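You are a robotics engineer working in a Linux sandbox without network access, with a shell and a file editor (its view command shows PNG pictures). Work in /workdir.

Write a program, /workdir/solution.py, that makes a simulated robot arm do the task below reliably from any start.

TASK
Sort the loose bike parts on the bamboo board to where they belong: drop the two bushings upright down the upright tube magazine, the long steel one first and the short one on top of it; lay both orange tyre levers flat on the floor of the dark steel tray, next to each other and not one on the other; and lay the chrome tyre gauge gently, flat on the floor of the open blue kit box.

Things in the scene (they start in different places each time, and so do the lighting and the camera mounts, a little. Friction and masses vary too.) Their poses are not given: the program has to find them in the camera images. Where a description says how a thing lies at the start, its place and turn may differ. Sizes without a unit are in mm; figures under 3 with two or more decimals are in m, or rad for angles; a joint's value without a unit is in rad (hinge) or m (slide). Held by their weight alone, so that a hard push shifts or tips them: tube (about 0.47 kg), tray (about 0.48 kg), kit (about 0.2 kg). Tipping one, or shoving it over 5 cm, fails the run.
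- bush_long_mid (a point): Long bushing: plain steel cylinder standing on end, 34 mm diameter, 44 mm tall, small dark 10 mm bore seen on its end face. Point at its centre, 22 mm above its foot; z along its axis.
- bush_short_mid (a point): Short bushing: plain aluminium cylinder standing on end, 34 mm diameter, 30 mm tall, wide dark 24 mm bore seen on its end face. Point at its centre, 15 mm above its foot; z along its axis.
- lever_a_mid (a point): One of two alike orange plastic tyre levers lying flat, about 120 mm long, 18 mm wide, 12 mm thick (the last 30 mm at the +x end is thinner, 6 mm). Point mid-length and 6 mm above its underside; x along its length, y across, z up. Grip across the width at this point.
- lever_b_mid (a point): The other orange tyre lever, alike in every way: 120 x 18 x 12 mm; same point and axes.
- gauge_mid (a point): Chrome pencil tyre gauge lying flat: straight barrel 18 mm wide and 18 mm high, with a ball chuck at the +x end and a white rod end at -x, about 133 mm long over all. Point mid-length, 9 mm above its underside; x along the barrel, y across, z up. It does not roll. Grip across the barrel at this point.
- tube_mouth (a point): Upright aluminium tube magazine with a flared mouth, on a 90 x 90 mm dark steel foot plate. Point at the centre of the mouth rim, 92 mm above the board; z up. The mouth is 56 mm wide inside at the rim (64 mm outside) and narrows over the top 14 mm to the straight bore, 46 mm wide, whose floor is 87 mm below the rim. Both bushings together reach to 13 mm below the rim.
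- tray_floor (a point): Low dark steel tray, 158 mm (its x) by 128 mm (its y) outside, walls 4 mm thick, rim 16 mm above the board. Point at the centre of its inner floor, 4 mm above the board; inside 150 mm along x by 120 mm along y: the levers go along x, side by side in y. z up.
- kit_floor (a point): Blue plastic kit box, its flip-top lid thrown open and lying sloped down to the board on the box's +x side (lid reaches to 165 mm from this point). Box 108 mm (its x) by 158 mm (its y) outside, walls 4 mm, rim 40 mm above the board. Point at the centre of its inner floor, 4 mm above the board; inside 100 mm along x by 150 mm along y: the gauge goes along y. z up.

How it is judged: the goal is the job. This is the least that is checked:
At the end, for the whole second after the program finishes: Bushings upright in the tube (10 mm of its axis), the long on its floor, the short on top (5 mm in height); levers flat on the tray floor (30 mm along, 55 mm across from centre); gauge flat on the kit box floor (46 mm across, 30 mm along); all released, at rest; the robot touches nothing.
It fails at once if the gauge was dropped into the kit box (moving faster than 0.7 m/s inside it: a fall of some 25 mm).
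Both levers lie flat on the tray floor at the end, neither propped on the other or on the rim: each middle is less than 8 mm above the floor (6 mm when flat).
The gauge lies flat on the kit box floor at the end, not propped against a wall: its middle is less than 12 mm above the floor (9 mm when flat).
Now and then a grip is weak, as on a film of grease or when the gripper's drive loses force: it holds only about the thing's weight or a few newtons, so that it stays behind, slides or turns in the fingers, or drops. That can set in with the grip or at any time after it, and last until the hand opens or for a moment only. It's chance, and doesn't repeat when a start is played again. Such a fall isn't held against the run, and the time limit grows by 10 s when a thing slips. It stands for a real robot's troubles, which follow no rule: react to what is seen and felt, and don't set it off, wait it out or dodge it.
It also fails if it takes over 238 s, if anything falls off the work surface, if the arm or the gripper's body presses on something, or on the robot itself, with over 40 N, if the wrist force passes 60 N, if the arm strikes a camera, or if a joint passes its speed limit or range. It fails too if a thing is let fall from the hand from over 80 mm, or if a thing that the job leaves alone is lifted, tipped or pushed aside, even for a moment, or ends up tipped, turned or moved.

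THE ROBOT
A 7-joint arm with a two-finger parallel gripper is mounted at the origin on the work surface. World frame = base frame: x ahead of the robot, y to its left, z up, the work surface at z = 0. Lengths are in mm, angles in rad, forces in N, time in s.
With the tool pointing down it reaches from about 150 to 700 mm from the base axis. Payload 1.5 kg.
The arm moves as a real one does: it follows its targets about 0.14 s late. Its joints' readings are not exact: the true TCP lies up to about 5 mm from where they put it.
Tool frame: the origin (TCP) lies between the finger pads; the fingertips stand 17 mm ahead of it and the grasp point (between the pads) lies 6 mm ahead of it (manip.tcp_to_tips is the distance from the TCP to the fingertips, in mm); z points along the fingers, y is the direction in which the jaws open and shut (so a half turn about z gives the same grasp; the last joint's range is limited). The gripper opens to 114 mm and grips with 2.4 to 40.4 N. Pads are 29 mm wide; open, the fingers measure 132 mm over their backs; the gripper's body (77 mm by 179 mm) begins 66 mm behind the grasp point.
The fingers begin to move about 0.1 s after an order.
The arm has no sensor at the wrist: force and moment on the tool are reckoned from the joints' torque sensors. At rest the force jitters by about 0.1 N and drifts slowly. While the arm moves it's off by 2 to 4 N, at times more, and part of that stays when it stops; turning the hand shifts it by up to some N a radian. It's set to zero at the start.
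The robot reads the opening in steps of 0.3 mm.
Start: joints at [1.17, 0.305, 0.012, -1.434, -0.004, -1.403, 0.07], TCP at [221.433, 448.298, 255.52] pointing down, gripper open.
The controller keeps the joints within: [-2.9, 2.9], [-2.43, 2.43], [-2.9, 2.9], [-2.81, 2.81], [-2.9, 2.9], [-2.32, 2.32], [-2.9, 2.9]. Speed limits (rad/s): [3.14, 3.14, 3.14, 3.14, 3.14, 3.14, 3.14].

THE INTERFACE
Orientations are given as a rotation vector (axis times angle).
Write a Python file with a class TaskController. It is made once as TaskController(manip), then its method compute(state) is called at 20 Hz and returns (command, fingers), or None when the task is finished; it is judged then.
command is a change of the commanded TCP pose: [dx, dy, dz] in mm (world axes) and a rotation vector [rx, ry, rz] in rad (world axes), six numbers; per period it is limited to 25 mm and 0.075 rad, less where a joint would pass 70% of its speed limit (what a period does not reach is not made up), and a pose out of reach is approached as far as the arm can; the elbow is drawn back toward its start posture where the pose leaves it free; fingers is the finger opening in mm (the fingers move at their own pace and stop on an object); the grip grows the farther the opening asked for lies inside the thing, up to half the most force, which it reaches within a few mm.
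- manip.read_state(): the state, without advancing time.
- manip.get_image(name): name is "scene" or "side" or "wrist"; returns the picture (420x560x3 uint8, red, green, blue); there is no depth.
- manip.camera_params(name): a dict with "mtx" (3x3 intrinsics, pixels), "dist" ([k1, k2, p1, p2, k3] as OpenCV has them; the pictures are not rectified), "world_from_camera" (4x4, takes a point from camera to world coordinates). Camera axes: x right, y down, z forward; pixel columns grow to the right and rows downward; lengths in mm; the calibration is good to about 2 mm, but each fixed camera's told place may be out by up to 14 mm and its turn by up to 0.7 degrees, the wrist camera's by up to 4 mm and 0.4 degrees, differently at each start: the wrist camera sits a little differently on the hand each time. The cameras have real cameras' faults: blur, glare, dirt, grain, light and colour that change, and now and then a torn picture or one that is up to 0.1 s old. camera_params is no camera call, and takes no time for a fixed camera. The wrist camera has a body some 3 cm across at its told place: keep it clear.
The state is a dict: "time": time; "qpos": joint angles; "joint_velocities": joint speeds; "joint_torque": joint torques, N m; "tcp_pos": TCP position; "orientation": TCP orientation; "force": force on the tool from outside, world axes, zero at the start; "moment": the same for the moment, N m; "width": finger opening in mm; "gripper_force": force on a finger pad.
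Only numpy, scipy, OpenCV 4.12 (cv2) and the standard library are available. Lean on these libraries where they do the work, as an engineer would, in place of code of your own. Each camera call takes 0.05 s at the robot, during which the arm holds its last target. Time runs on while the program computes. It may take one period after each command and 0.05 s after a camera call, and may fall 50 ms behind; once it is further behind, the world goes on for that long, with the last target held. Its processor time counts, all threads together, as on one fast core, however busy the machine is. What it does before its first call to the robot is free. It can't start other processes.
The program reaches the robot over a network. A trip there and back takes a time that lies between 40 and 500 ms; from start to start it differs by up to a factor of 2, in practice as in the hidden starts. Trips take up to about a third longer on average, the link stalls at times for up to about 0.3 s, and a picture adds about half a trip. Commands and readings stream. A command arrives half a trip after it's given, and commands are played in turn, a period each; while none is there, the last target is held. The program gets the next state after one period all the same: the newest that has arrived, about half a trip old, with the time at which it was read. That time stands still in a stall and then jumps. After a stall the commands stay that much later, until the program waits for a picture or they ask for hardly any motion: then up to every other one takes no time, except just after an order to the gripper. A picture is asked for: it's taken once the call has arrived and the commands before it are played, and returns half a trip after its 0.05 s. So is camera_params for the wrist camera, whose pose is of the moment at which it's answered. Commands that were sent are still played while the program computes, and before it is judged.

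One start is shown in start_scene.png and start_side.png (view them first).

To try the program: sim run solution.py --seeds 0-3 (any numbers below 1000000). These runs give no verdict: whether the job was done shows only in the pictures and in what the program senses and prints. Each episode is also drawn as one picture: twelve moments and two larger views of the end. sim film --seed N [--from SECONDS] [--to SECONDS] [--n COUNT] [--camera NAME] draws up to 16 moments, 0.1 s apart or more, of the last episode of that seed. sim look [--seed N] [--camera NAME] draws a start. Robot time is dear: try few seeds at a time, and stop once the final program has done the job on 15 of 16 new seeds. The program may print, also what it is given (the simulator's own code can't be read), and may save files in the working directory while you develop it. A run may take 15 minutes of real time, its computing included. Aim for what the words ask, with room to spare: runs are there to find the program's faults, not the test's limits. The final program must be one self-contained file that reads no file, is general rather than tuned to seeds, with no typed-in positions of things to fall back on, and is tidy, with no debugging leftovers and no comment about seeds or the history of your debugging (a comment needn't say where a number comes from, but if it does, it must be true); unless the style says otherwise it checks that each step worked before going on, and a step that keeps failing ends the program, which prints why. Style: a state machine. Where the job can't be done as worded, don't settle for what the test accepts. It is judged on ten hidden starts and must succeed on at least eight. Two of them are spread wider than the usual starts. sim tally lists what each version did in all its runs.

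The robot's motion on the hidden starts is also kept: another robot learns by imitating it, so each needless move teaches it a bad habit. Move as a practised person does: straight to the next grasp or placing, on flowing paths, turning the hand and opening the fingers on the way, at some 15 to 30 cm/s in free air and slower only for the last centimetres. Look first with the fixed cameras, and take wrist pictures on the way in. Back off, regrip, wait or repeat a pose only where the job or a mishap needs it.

View /workdir/start_scene.png

View /workdir/start_side.png

```bash
cd /workdir; ls -la; sim --help; sim run --help; sim look --help; sim film --help; nproc; python3 -V
```

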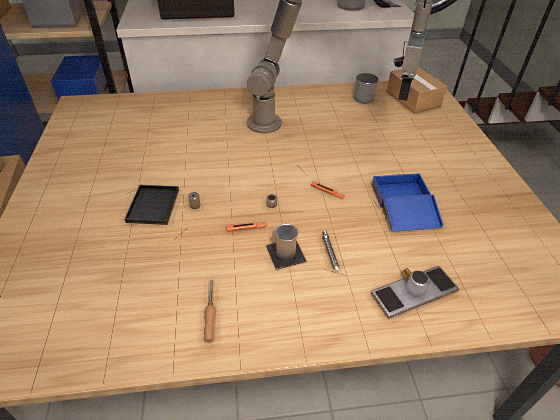

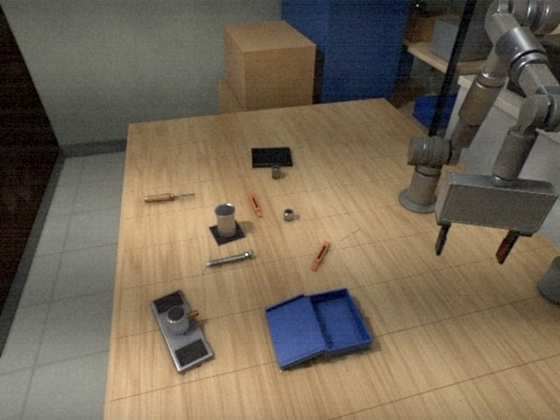

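```text
total 760
drwxr-xr-x  3 agent agent   4096 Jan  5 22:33 .
drwxr-xr-x 23 root  root    4096 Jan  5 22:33 ..
drwxr-xr-x  2 agent agent   4096 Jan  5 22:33 pics
-rw-r--r--  1 agent agent 434924 Jan  1  1970 start_scene.png
-rw-r--r--  1 agent agent 325039 Jan  1  1970 start_side.png
usage: sim [-h] {run,look,film,tally} ...

positional arguments:
  {run,look,film,tally}

options:
  -h, --help            show this help message and exit
usage: sim run [-h] [--seeds SEEDS] [--film] program

positional arguments:
  program

options:
  -h, --help     show this help message and exit
  --seeds SEEDS
  --film
usage: sim look [-h] [--seed SEED] [--camera CAMERA]

options:
  -h, --help       show this help message and exit
  --seed SEED
  --camera CAMERA
usage: sim film [-h] [--seed SEED] [--from START] [--to STOP] [--n N]
                [--camera CAMERA]

options:
  -h, --help       show this help message and exit
  --seed SEED
  --from START
  --to STOP
  --n N
  --camera CAMERA
4
Python 3.13.15
```

```bash
cd /workdir; for s in 1 2 3; do sim look --seed $s; done; sim look --seed 1 --camera wrist; ls pics; mkdir -p data
cat > grab.py <<'E'
import numpy as np, cv2, pickle, time, os
class TaskController:
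    def __init__(s, m):
        s.m=m
        print([a for a in dir(m) if not a.startswith('_')], m.tcp_to_tips)
    def compute(s, st):
        d={'st':st}
        print(st)
        for n in ('scene','side','wrist'):
            t=s.m.read_state()['time']
            d[n]=s.m.get_image(n); d[n+'_p']=s.m.camera_params(n)
            print(n,d[n+'_p'],t,s.m.read_state()['time'])
        pickle.dump(d,open('/workdir/data/g_%d.pkl'%time.time_ns(),'wb'))
        return None
E
time sim run grab.py --seeds 0; ls data pics
```

```text
picture: /workdir/pics/look_1.png
picture: /workdir/pics/look_2.png
picture: /workdir/pics/look_3.png
picture: /workdir/pics/look_4.png
look_1.png
look_2.png
look_3.png
look_4.png
seed 0: ran (2.4 s)
  peaks (forces smoothed over 0.04 s; joint_speed as a share of its limit): {'wrist_N': 0.05, 'joint_speed': 0.0}
  printed:
    ['IKError', 'camera_params', 'get_image', 'read_state', 'tcp_to_tips'] 17.0
    {'time': 0.0, 'qpos': array([ 1.17146293e+00,  3.04907497e-01,  1.46415109e-02, -1.43392301e+00,
            1.25545168e-03, -1.40060974e+00,  6.86992439e-02]), 'joint_velocities': array([-0.00105218, -0.00086815, -0.00114244,  0.00026417, -0.00113965,
            0.00140593, -0.00136929]), 'joint_torque': array([-8.57580596e-02, -1.99159549e+01, -5.45585408e-01,  1.06008696e+01,
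           -4.32076829e-01, -1.74940406e-01,  1.30800241e-02]), 'tcp_pos': array([218.46392403, 450.50722407, 255.23756521]), 'orientation': array([-2.65967938e+00, -1.66103354e+00,  2.41107968e-03]), 'force': array([0., 0., 0.]), 'moment': array([-0.00223334, -0.00144461, -0.0033593 ]), 'gripper_force': 0.0, 'width': 114.23200000000001}
    scene {'mtx': array([[428.39125,   0.     , 276.79625],
           [  0.     , 428.39125, 189.97875],
           [  0.     ,   0.     ,   1.     ]]), 'dist': array([0., 0., 0., 0., 0.]), 'world_from_camera': array([[ 1.55507069e-01,  6.71570140e-01, -7.24438471e-01,
             1.43619835e+03],
           [ 9.87786462e-01, -9.84615032e-02,  1.20761080e-01,
            -1.48970063e+02],
           [ 9.77023483e-03, -7.34369716e-01, -6.78679352e-01,
             9.66178637e+02],
           [ 0.00000000e+00,  0.00000000e+00,  0.00000000e+00,
             1.00000000e+00]])} 0.0 0.225
    side {'mtx': array([[381.52333333,   0.        , 279.5       ],
           [  0.        , 381.52333333, 209.5       ],
           [  0.        ,   0.        ,   1.        ]]), 'dist': array([-0.05,  0.06,  0.  ,  0.  ,  0.  ]), 'world_from_camera': array([[-9.66114108e-01,  1.40547066e-01, -2.16494925e-01,
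             7.62990027e+02],
           [ 2.57075054e-01,  5.99169399e-01, -7.58227174e-01,
             8.56056817e+02],
           [ 2.31505294e-02, -7.88189415e-01, -6.14997154e-01,
             7.78876422e+02],
           [ 0.00000000e+00,  0.00000000e+00,  0.00000000e+00,
             1.00000000e+00]])} 0.225 0.5333
    wrist {'mtx': array([[234.94916667,   0.        , 279.5       ],
           [  0.        , 234.94916667, 209.5       ],
           [  0.        ,   0.        ,   1.        ]]), 'dist': array([0., 0., 0., 0., 0.]), 'world_from_camera': array([[ 8.98099542e-01, -4.20895572e-01, -1.27530897e-01,
             2.36215452e+02],
           [-4.39755860e-01, -8.63169214e-01, -2.48100165e-01,
             5.29889712e+02],
           [-5.65648342e-03,  2.78901104e-01, -9.60303170e-01,
             4.02711064e+02],
           [ 0.00000000e+00,  0.00000000e+00,  0.00000000e+00,
             1.00000000e+00]])} 0.5333 1.0167
1 run
data:
g_1799188448450625852.pkl

pics:
look_1.png
look_2.png
look_3.png
look_4.png

real	0m3.404s
user	0m0.027s
sys	0m0.004s
```

View /workdir/pics/look_1.png

View /workdir/pics/look_2.png

View /workdir/pics/look_3.png

View /workdir/pics/look_4.png

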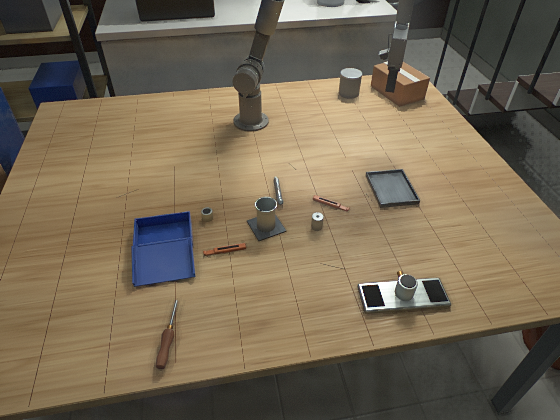

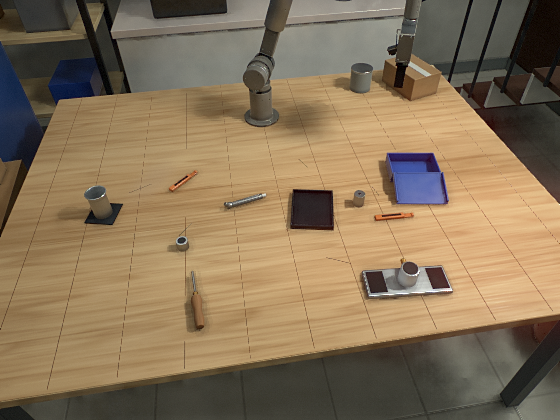

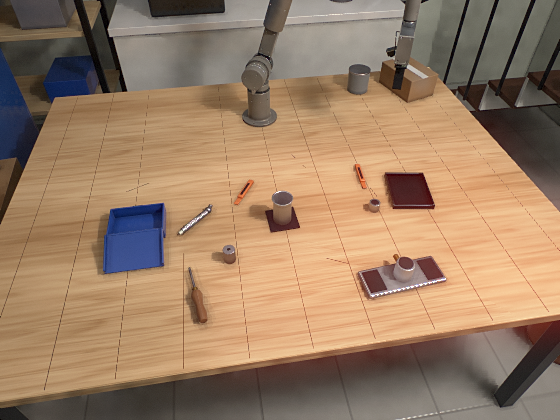

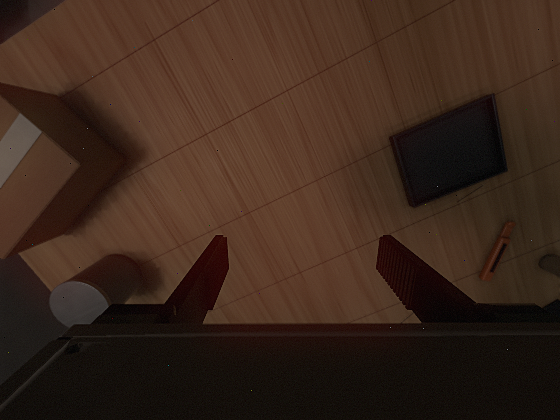

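```bash
cd /workdir; mv data/g_*.pkl data/s0.pkl; sed -i '/print/d' grab.py; for s in $(seq 1 23); do sim run grab.py --seeds $s | head -1; mv data/g_*.pkl data/s$s.pkl; done
cat > ortho.py <<'E'
import numpy as np, cv2, pickle
def proj(P,p):
    T=p['world_from_camera']; c=(P-T[:3,3])@T[:3,:3]
    x=c[...,0]/c[...,2]; y=c[...,1]/c[...,2]; r2=x*x+y*y; k=p['dist']; f=1+k[0]*r2+k[1]*r2*r2
    K=p['mtx']; return np.stack([K[0,0]*x*f+K[0,2],K[1,1]*y*f+K[1,2]],-1)
def ortho(im,p,z=0,res=2,x=(100,900),y=(-650,650)):
    X,Y=np.meshgrid(np.arange(*x,res),np.arange(*y,res),indexing='ij')
    uv=proj(np.stack([X,Y,0*X+z],-1).astype(float),p).astype(np.float32)
    return cv2.remap(im,uv[...,0],uv[...,1],cv2.INTER_CUBIC)
if __name__=='__main__':
  for k in range(6):
    rows=[]
    for s in range(4*k,4*k+4):
        d=pickle.load(open(f'data/s{s}.pkl','rb'))
        rows.append(np.hstack([ortho(d[n],d[n+'_p']) for n in('scene','side')]))
    cv2.imwrite(f'pics/o{k}.png',np.vstack(rows)[...,::-1])
E
python3 ortho.py
```

View /workdir/pics/o0.png

View /workdir/pics/o1.png

View /workdir/pics/o2.png

View /workdir/pics/o3.png

```text
seed 1: ran (2.77 s)
seed 2: ran (2.9 s)
seed 3: ran (2.86 s)
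seed 4: ran (2.97 s)
seed 5: ran (2.64 s)
seed 6: ran (2.5 s)
seed 7: ran (2.49 s)
seed 8: ran (2.65 s)
seed 9: ran (2.67 s)
seed 10: ran (2.98 s)
seed 11: ran (2.58 s)
seed 12: ran (2.31 s)
seed 13: ran (2.98 s)
seed 14: ran (2.29 s)
seed 15: ran (2.63 s)
seed 16: ran (2.49 s)
seed 17: ran (2.32 s)
seed 18: ran (2.82 s)
seed 19: ran (2.89 s)
seed 20: ran (2.87 s)
seed 21: ran (2.54 s)
seed 22: ran (2.91 s)
seed 23: ran (2.82 s)
```

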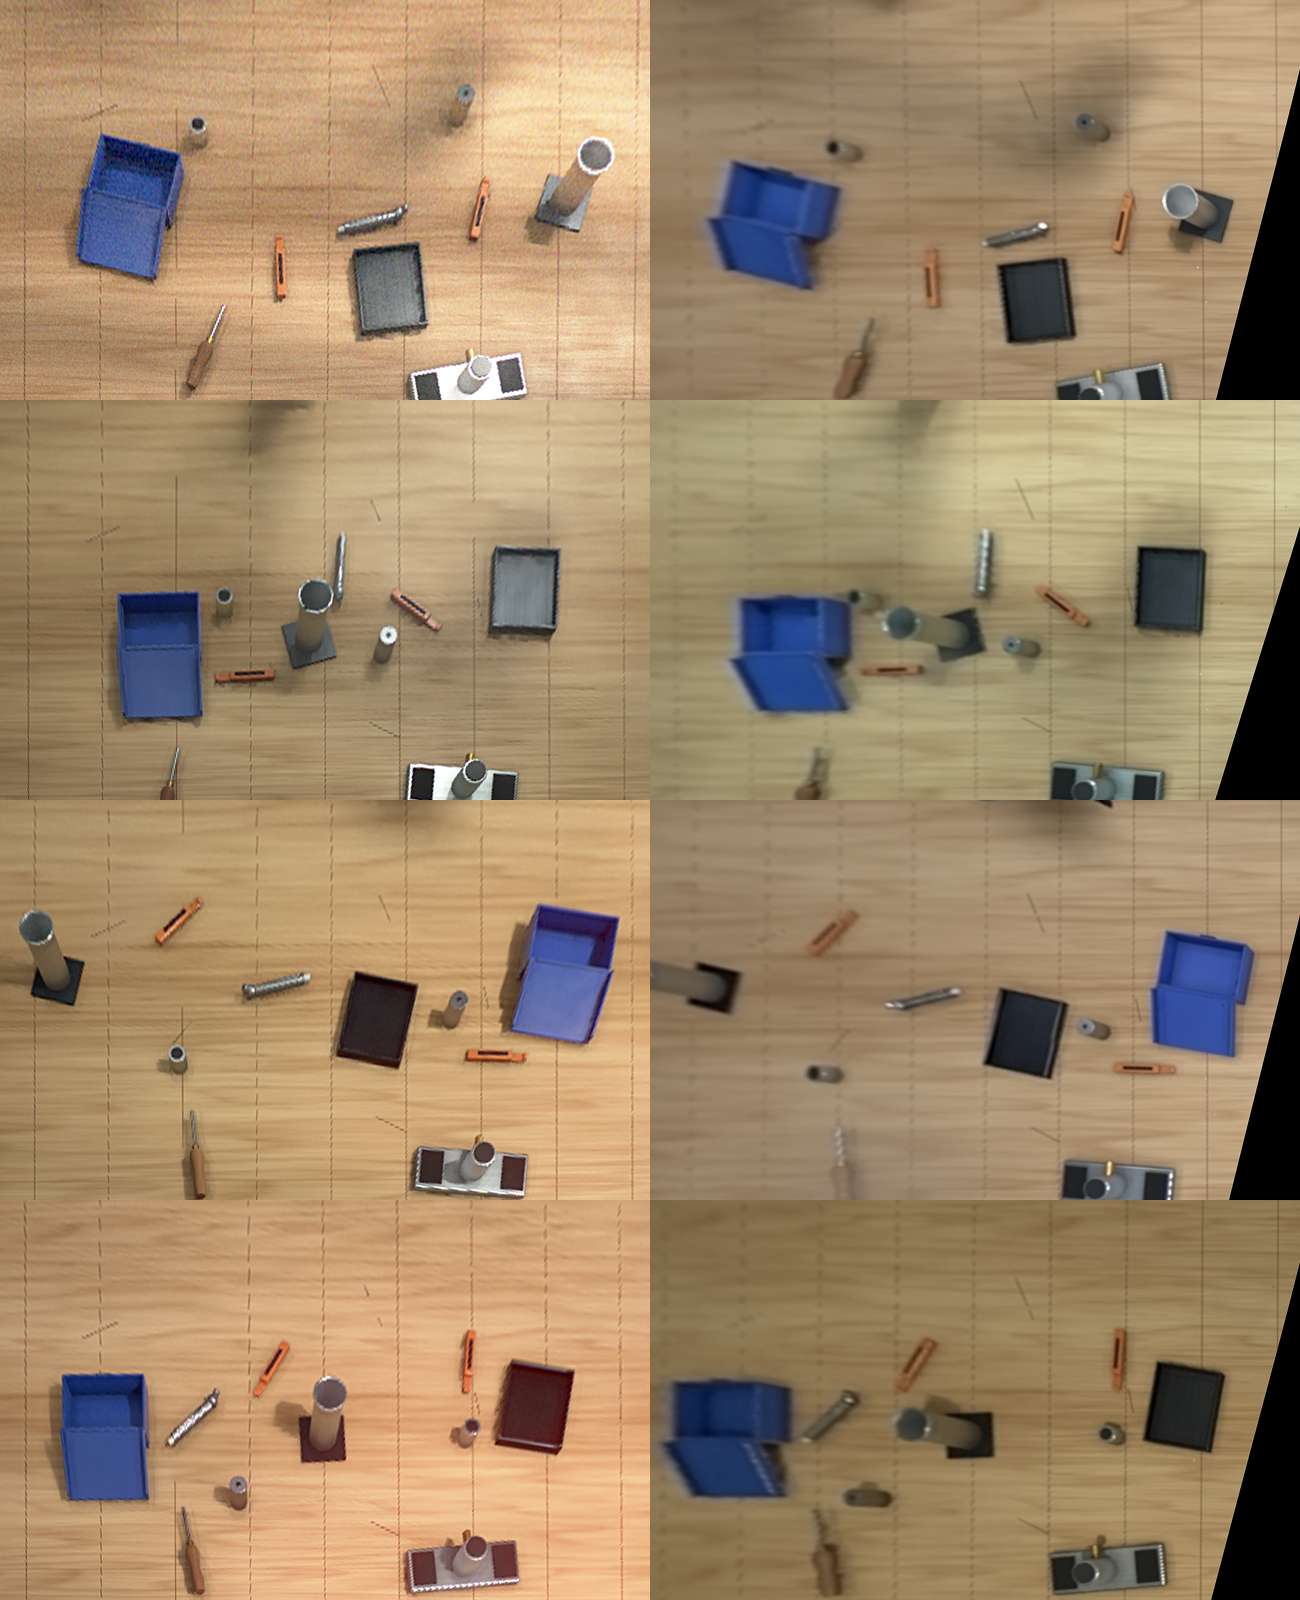

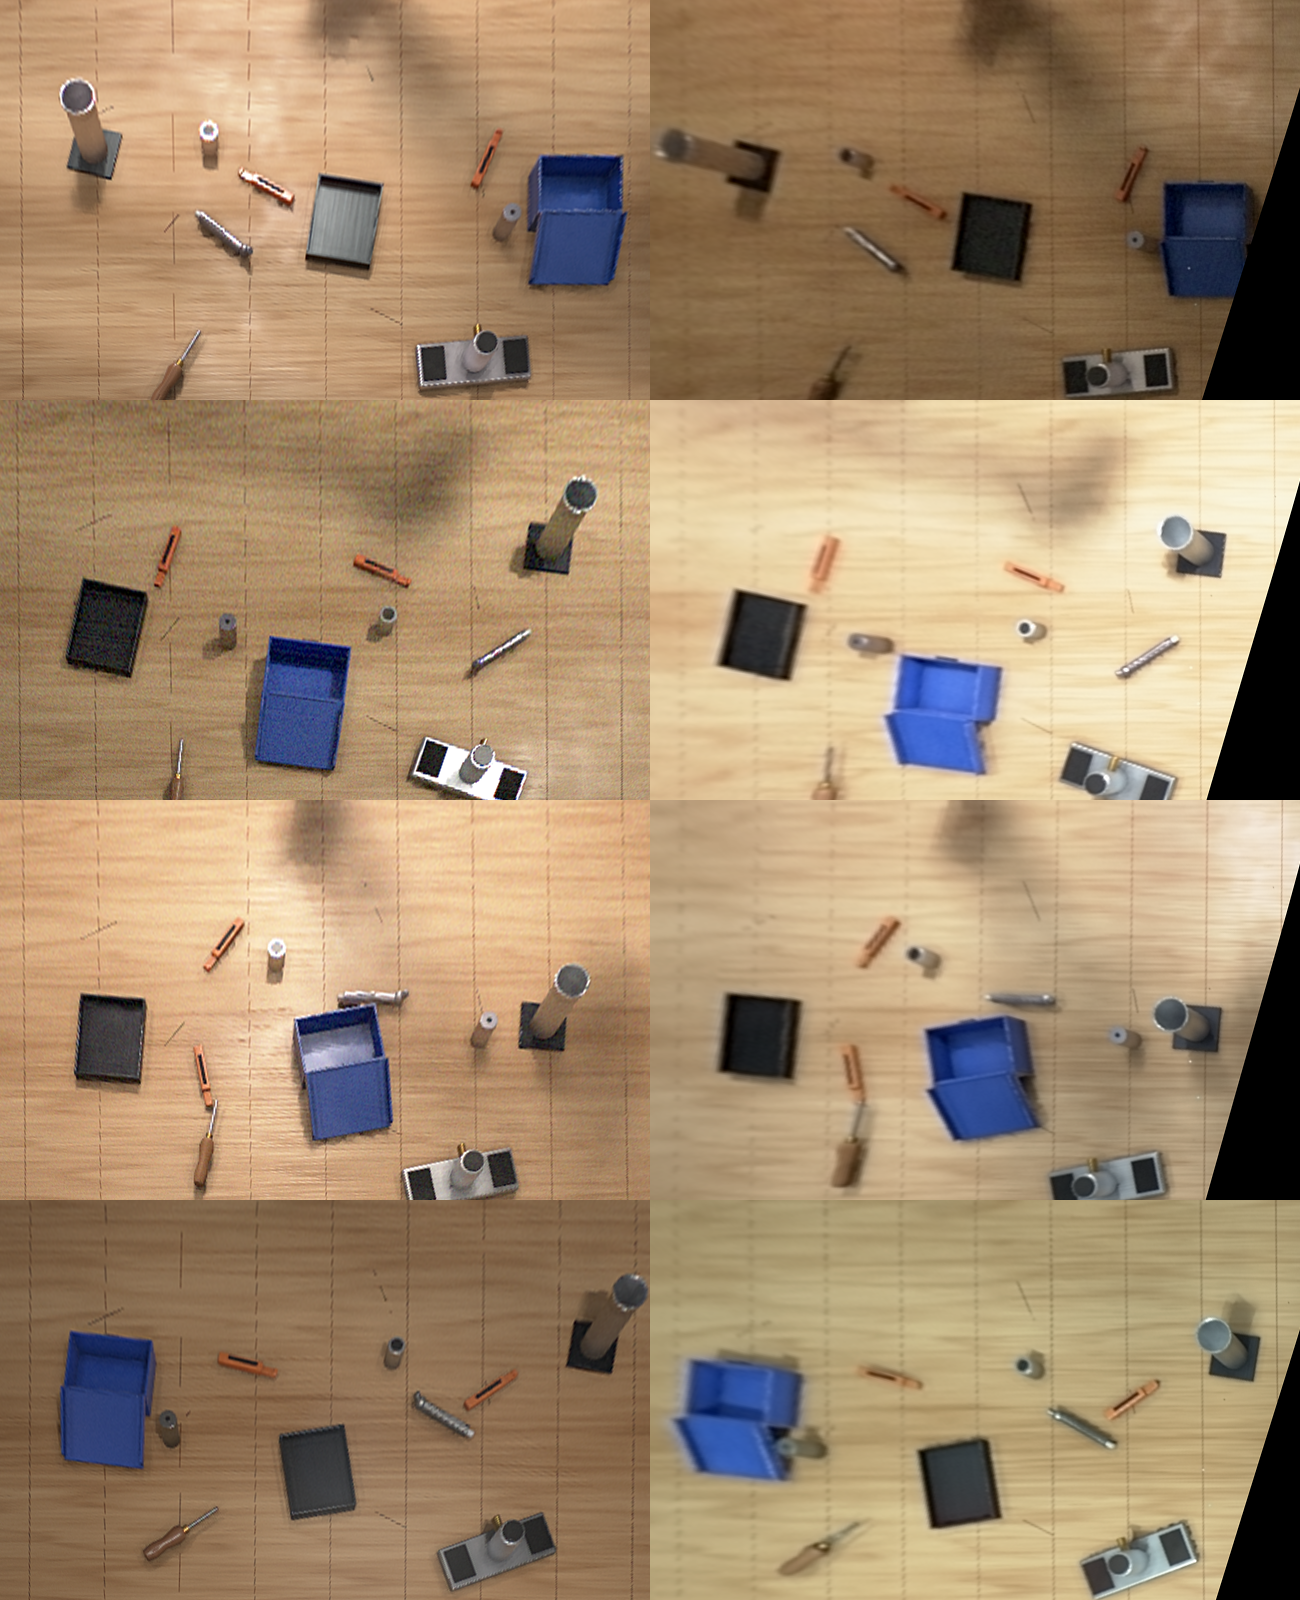

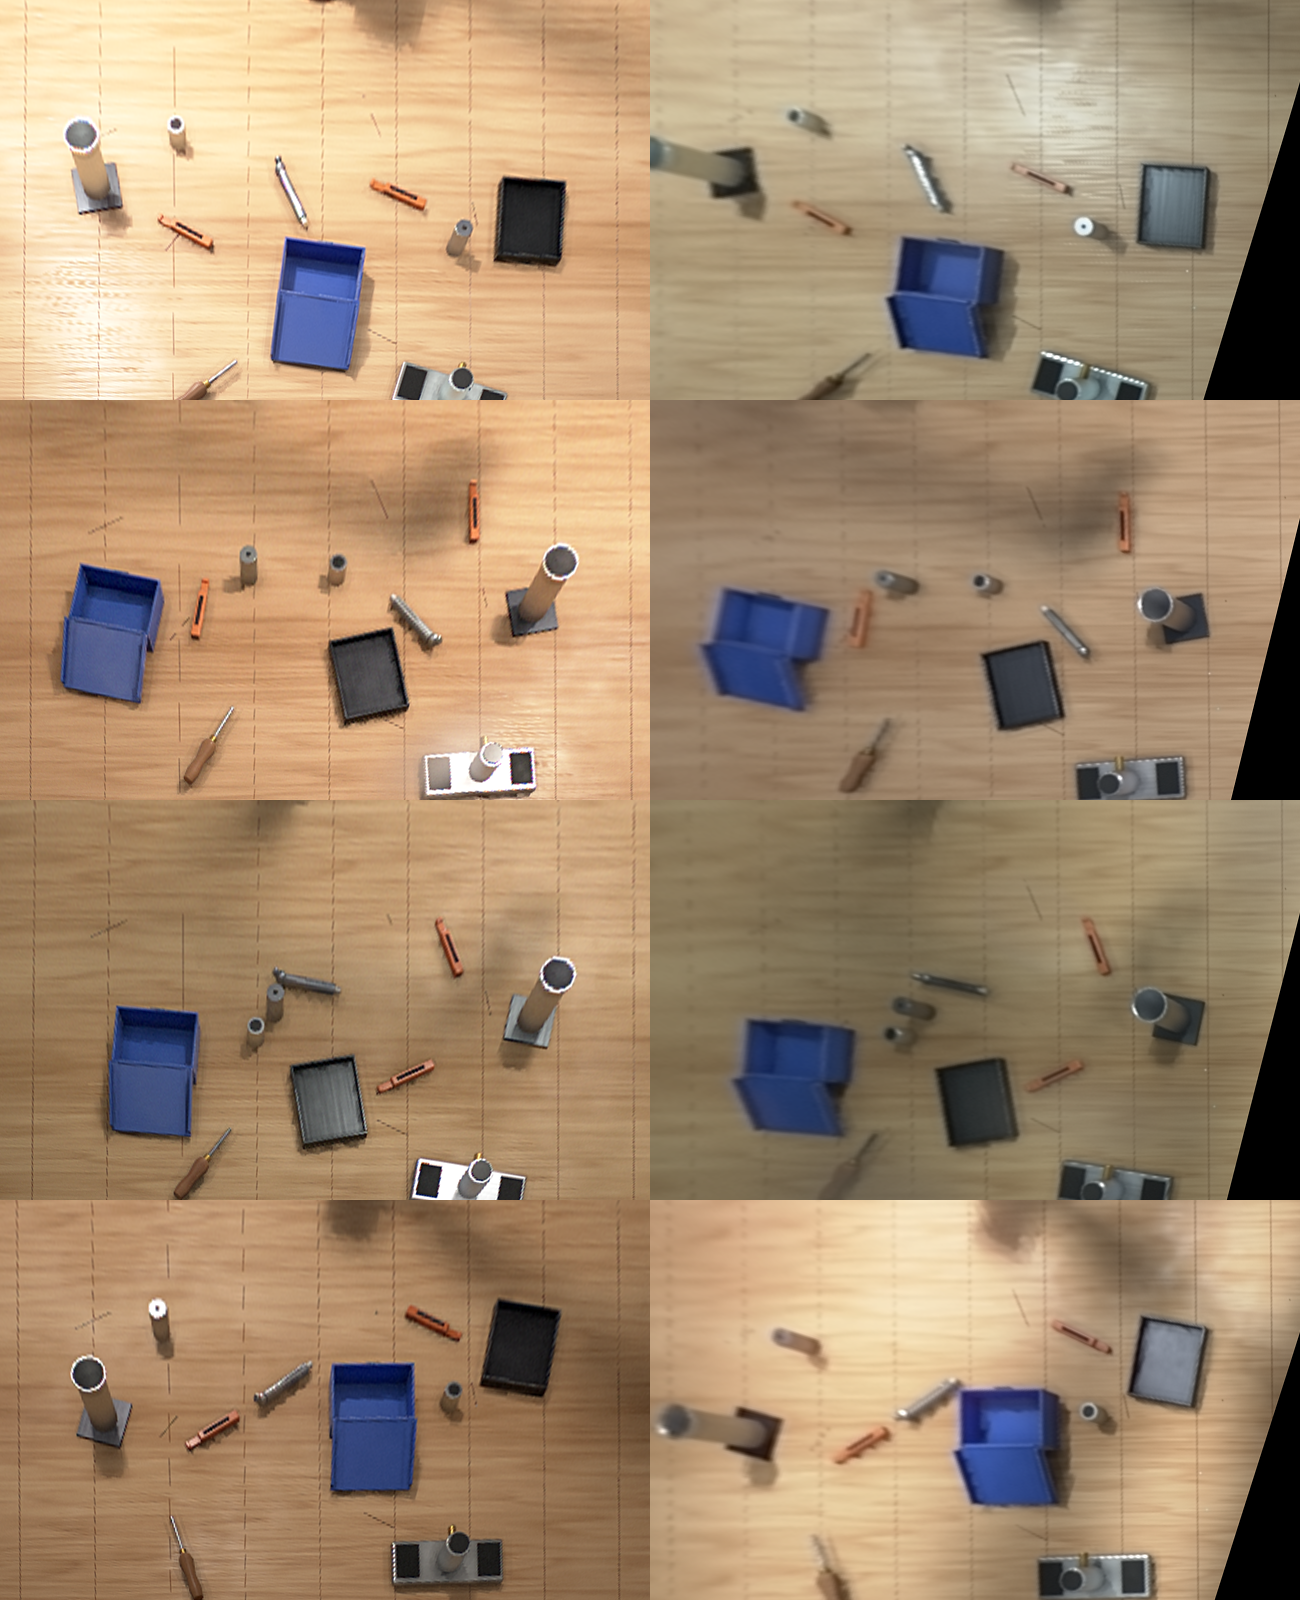

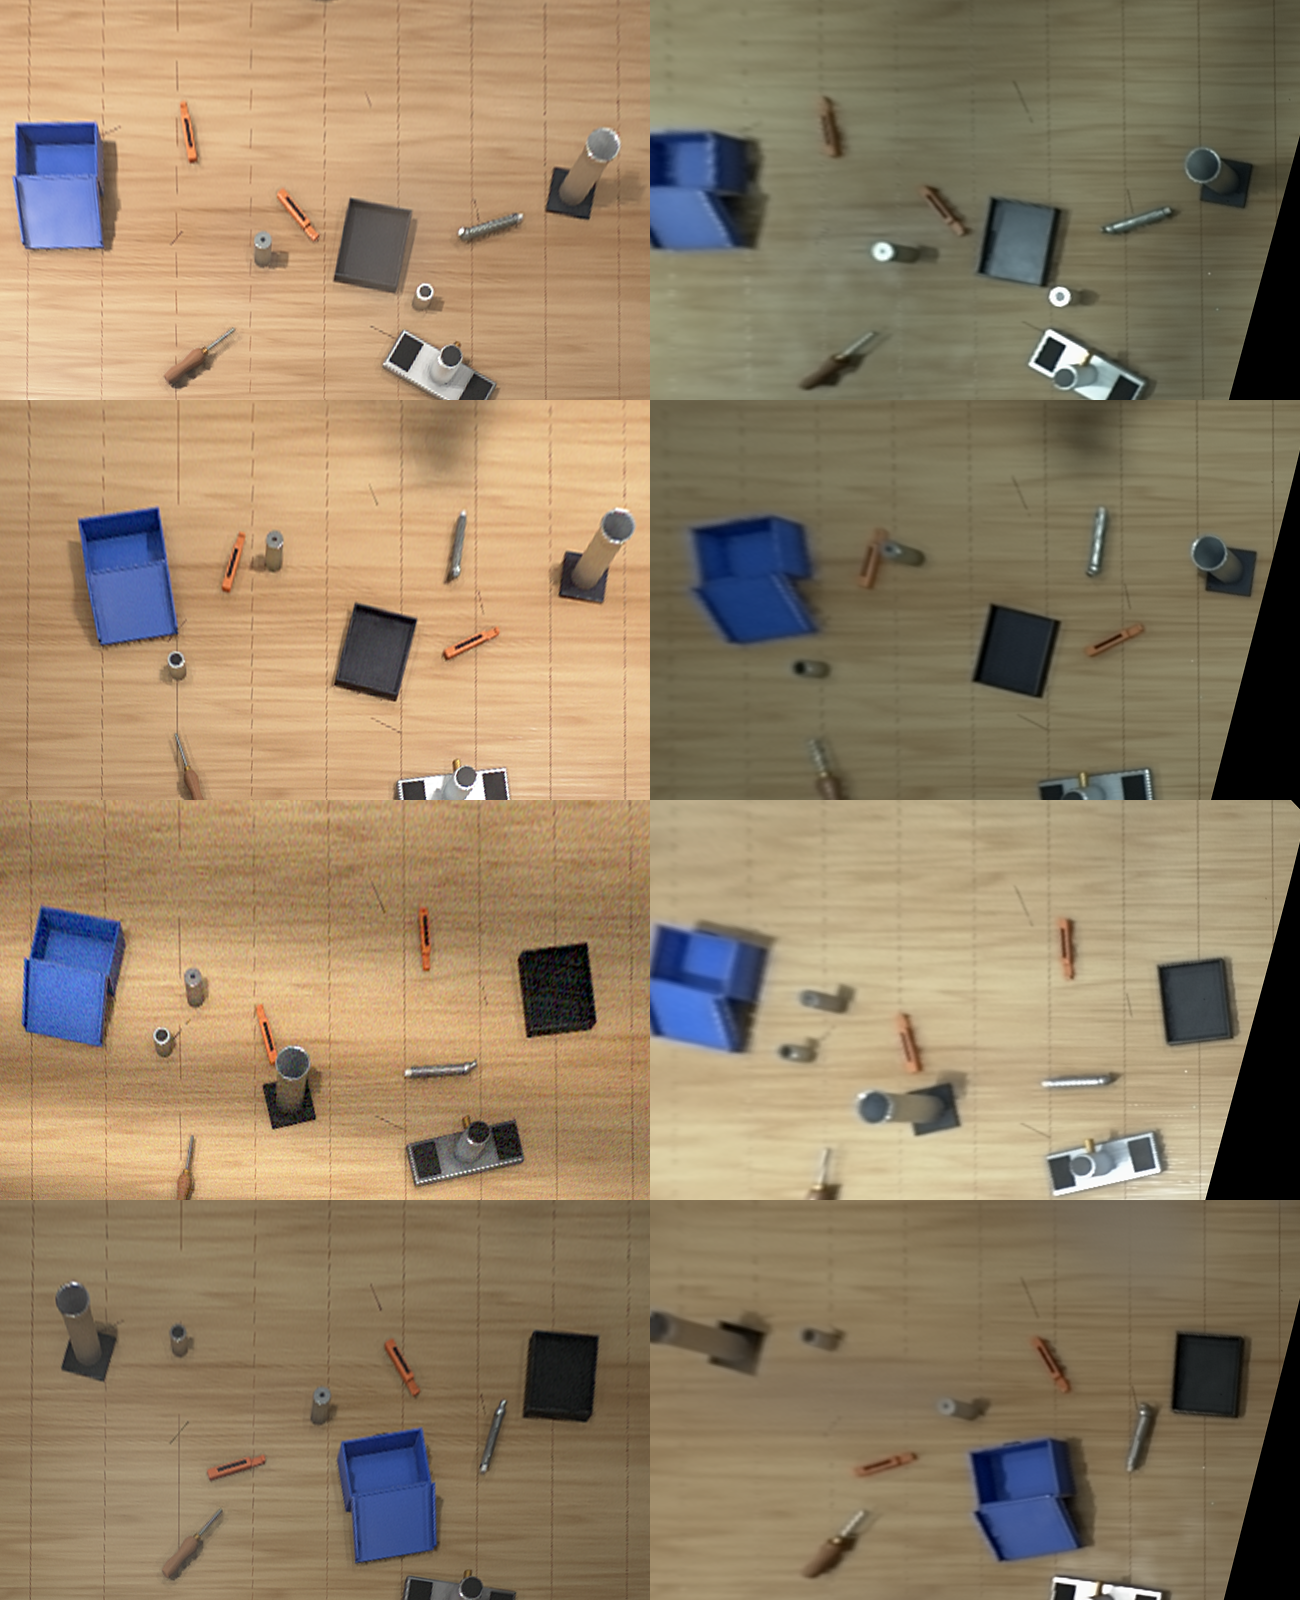

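```bash
cd /workdir; cat > a.py <<'E'
import numpy as np, cv2, pickle
from scipy.spatial.transform import Rotation as R
np.set_printoptions(precision=4,suppress=True,linewidth=200)
ims=[]
for s in range(24):
    d=pickle.load(open(f'data/s{s}.pkl','rb')); st=d['st']
    T=np.eye(4);T[:3,:3]=R.from_rotvec(st['orientation']).as_matrix();T[:3,3]=st['tcp_pos']
    H=np.linalg.inv(T)@d['wrist_p']['world_from_camera']
    print(s,H[:3,3],R.from_matrix(H[:3,:3]).as_rotvec(),st['tcp_pos'],d['wrist_p']['mtx'][0,0],d['wrist_p']['dist'][:2],d['scene_p']['world_from_camera'][:3,3].round(),d['side_p']['world_from_camera'][:3,3].round(),st['width'])
    ims.append(d['wrist'])
print(T,H)
cv2.imwrite('pics/w.png',np.vstack([np.hstack(ims[i*3:i*3+3]) for i in range(4)])[...,::-1])
E
python3 a.py
```

View /workdir/pics/w.png

```text
0 [  79.3847  -19.7335 -147.2202] [-0.2233 -0.2233  1.5603] [218.4639 450.5072 255.2376] 234.94916666666668 [0. 0.] [1436. -149.  966.] [763. 856. 779.] 114.23200000000001
1 [  79.3841  -19.7315 -147.221 ] [-0.2233 -0.2233  1.5603] [218.4644 450.508  255.2357] 234.94916666666668 [0. 0.] [1442. -168.  920.] [763. 870. 794.] 114.23200000000001
2 [  79.3835  -19.7262 -147.2203] [-0.2233 -0.2233  1.5603] [218.4636 450.51   255.2365] 234.94916666666668 [0. 0.] [1453. -136.  944.] [761. 878. 817.] 114.23200000000001
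3 [  79.3843  -19.7222 -147.221 ] [-0.2233 -0.2233  1.5603] [218.4636 450.5086 255.2365] 234.94916666666668 [0. 0.] [1455. -150.  946.] [742. 888. 783.] 114.23200000000001
4 [  79.3832  -19.7333 -147.2191] [-0.2233 -0.2233  1.5603] [218.464  450.5093 255.237 ] 234.94916666666668 [0. 0.] [1451. -127.  952.] [778. 840. 809.] 114.23200000000001
5 [  79.3861  -19.7318 -147.2212] [-0.2233 -0.2233  1.5603] [218.4628 450.5065 255.2362] 234.94916666666668 [0. 0.] [1446. -156.  949.] [741. 865. 804.] 114.23200000000001
6 [  79.3845  -19.7335 -147.2187] [-0.2233 -0.2233  1.5603] [218.4666 450.5077 255.2375] 234.94916666666668 [0. 0.] [1440. -148.  958.] [760. 864. 798.] 114.23200000000001
7 [  79.3859  -19.7331 -147.2204] [-0.2233 -0.2233  1.5603] [218.4644 450.5058 255.2347] 234.94916666666668 [0. 0.] [1428. -160.  922.] [743. 856. 804.] 114.23200000000001
8 [  79.3847  -19.7383 -147.2171] [-0.2233 -0.2233  1.5603] [218.466  450.509  255.2377] 234.94916666666668 [0. 0.] [1474. -145.  921.] [775. 853. 823.] 114.23200000000001
9 [  79.3802  -19.735  -147.219 ] [-0.2233 -0.2233  1.5603] [218.4633 450.5113 255.2396] 234.94916666666668 [0. 0.] [1439. -138.  935.] [775. 875. 799.] 114.23200000000001
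10 [  79.3822  -19.7236 -147.2232] [-0.2233 -0.2233  1.5603] [218.4642 450.5086 255.2358] 234.94916666666668 [0. 0.] [1439. -137.  948.] [779. 882. 823.] 114.23200000000001
11 [  79.385   -19.7255 -147.2212] [-0.2233 -0.2233  1.5603] [218.4636 450.5071 255.2347] 234.94916666666668 [0. 0.] [1429. -130.  945.] [773. 853. 830.] 114.23200000000001
12 [  79.3842  -19.7186 -147.2224] [-0.2233 -0.2233  1.5603] [218.4635 450.5084 255.2359] 234.94916666666668 [0. 0.] [1441. -137.  954.] [743. 880. 818.] 114.23200000000001
13 [  79.381   -19.7255 -147.2216] [-0.2233 -0.2233  1.5603] [218.4635 450.509  255.2376] 234.94916666666668 [0. 0.] [1457. -142.  951.] [749. 863. 817.] 114.23200000000001
14 [  79.3824  -19.7259 -147.2233] [-0.2233 -0.2233  1.5603] [218.4659 450.5072 255.2359] 234.94916666666668 [0. 0.] [1453. -153.  941.] [753. 853. 798.] 114.23200000000001
15 [  79.3873  -19.7282 -147.2168] [-0.2233 -0.2233  1.5603] [218.4667 450.5077 255.2372] 234.94916666666668 [0. 0.] [1435. -172.  929.] [757. 872. 811.] 114.23200000000001
16 [  79.3849  -19.7313 -147.2211] [-0.2233 -0.2233  1.5603] [218.4631 450.5087 255.2345] 234.94916666666668 [0. 0.] [1463. -146.  927.] [780. 842. 790.] 114.23200000000001
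17 [  79.3828  -19.7213 -147.219 ] [-0.2233 -0.2233  1.5603] [218.466  450.5103 255.2378] 234.94916666666668 [0. 0.] [1453. -155.  949.] [753. 849. 788.] 114.23200000000001
18 [  79.3857  -19.733  -147.2211] [-0.2233 -0.2233  1.5603] [218.4644 450.507  255.236 ] 234.94916666666668 [0. 0.] [1449. -142.  924.] [749. 870. 817.] 114.23200000000001
19 [  79.3823  -19.7242 -147.2232] [-0.2233 -0.2233  1.5603] [218.466  450.5071 255.2374] 234.94916666666668 [0. 0.] [1463. -147.  936.] [764. 858. 807.] 114.23200000000001
20 [  79.3861  -19.7229 -147.2202] [-0.2233 -0.2233  1.5603] [218.465  450.5068 255.2361] 234.94916666666668 [0. 0.] [1446. -162.  965.] [752. 848. 791.] 114.23200000000001
21 [  79.3834  -19.7381 -147.2193] [-0.2233 -0.2233  1.5603] [218.4634 450.5082 255.2369] 234.94916666666668 [0. 0.] [1435. -169.  968.] [751. 869. 795.] 114.23200000000001
22 [  79.3808  -19.7354 -147.2241] [-0.2233 -0.2233  1.5603] [218.4637 450.508  255.2351] 234.94916666666668 [0. 0.] [1444. -125.  952.] [758. 855. 808.] 114.23200000000001
23 [  79.3875  -19.7354 -147.2183] [-0.2233 -0.2233  1.5603] [218.464  450.5073 255.2358] 234.94916666666668 [0. 0.] [1438. -140.  938.] [745. 849. 812.] 114.23200000000001
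[[  0.4388   0.8986  -0.0044 218.464 ]
 [  0.8986  -0.4388   0.0041 450.5073]
 [  0.0018  -0.0058  -1.     255.2358]
 [  0.       0.       0.       1.    ]] [[  -0.0011   -0.9598   -0.2806   79.3875]
 [   1.       -0.001    -0.0002  -19.7354]
 [  -0.0001   -0.2806    0.9598 -147.2183]
 [   0.        0.        0.        1.    ]]
```

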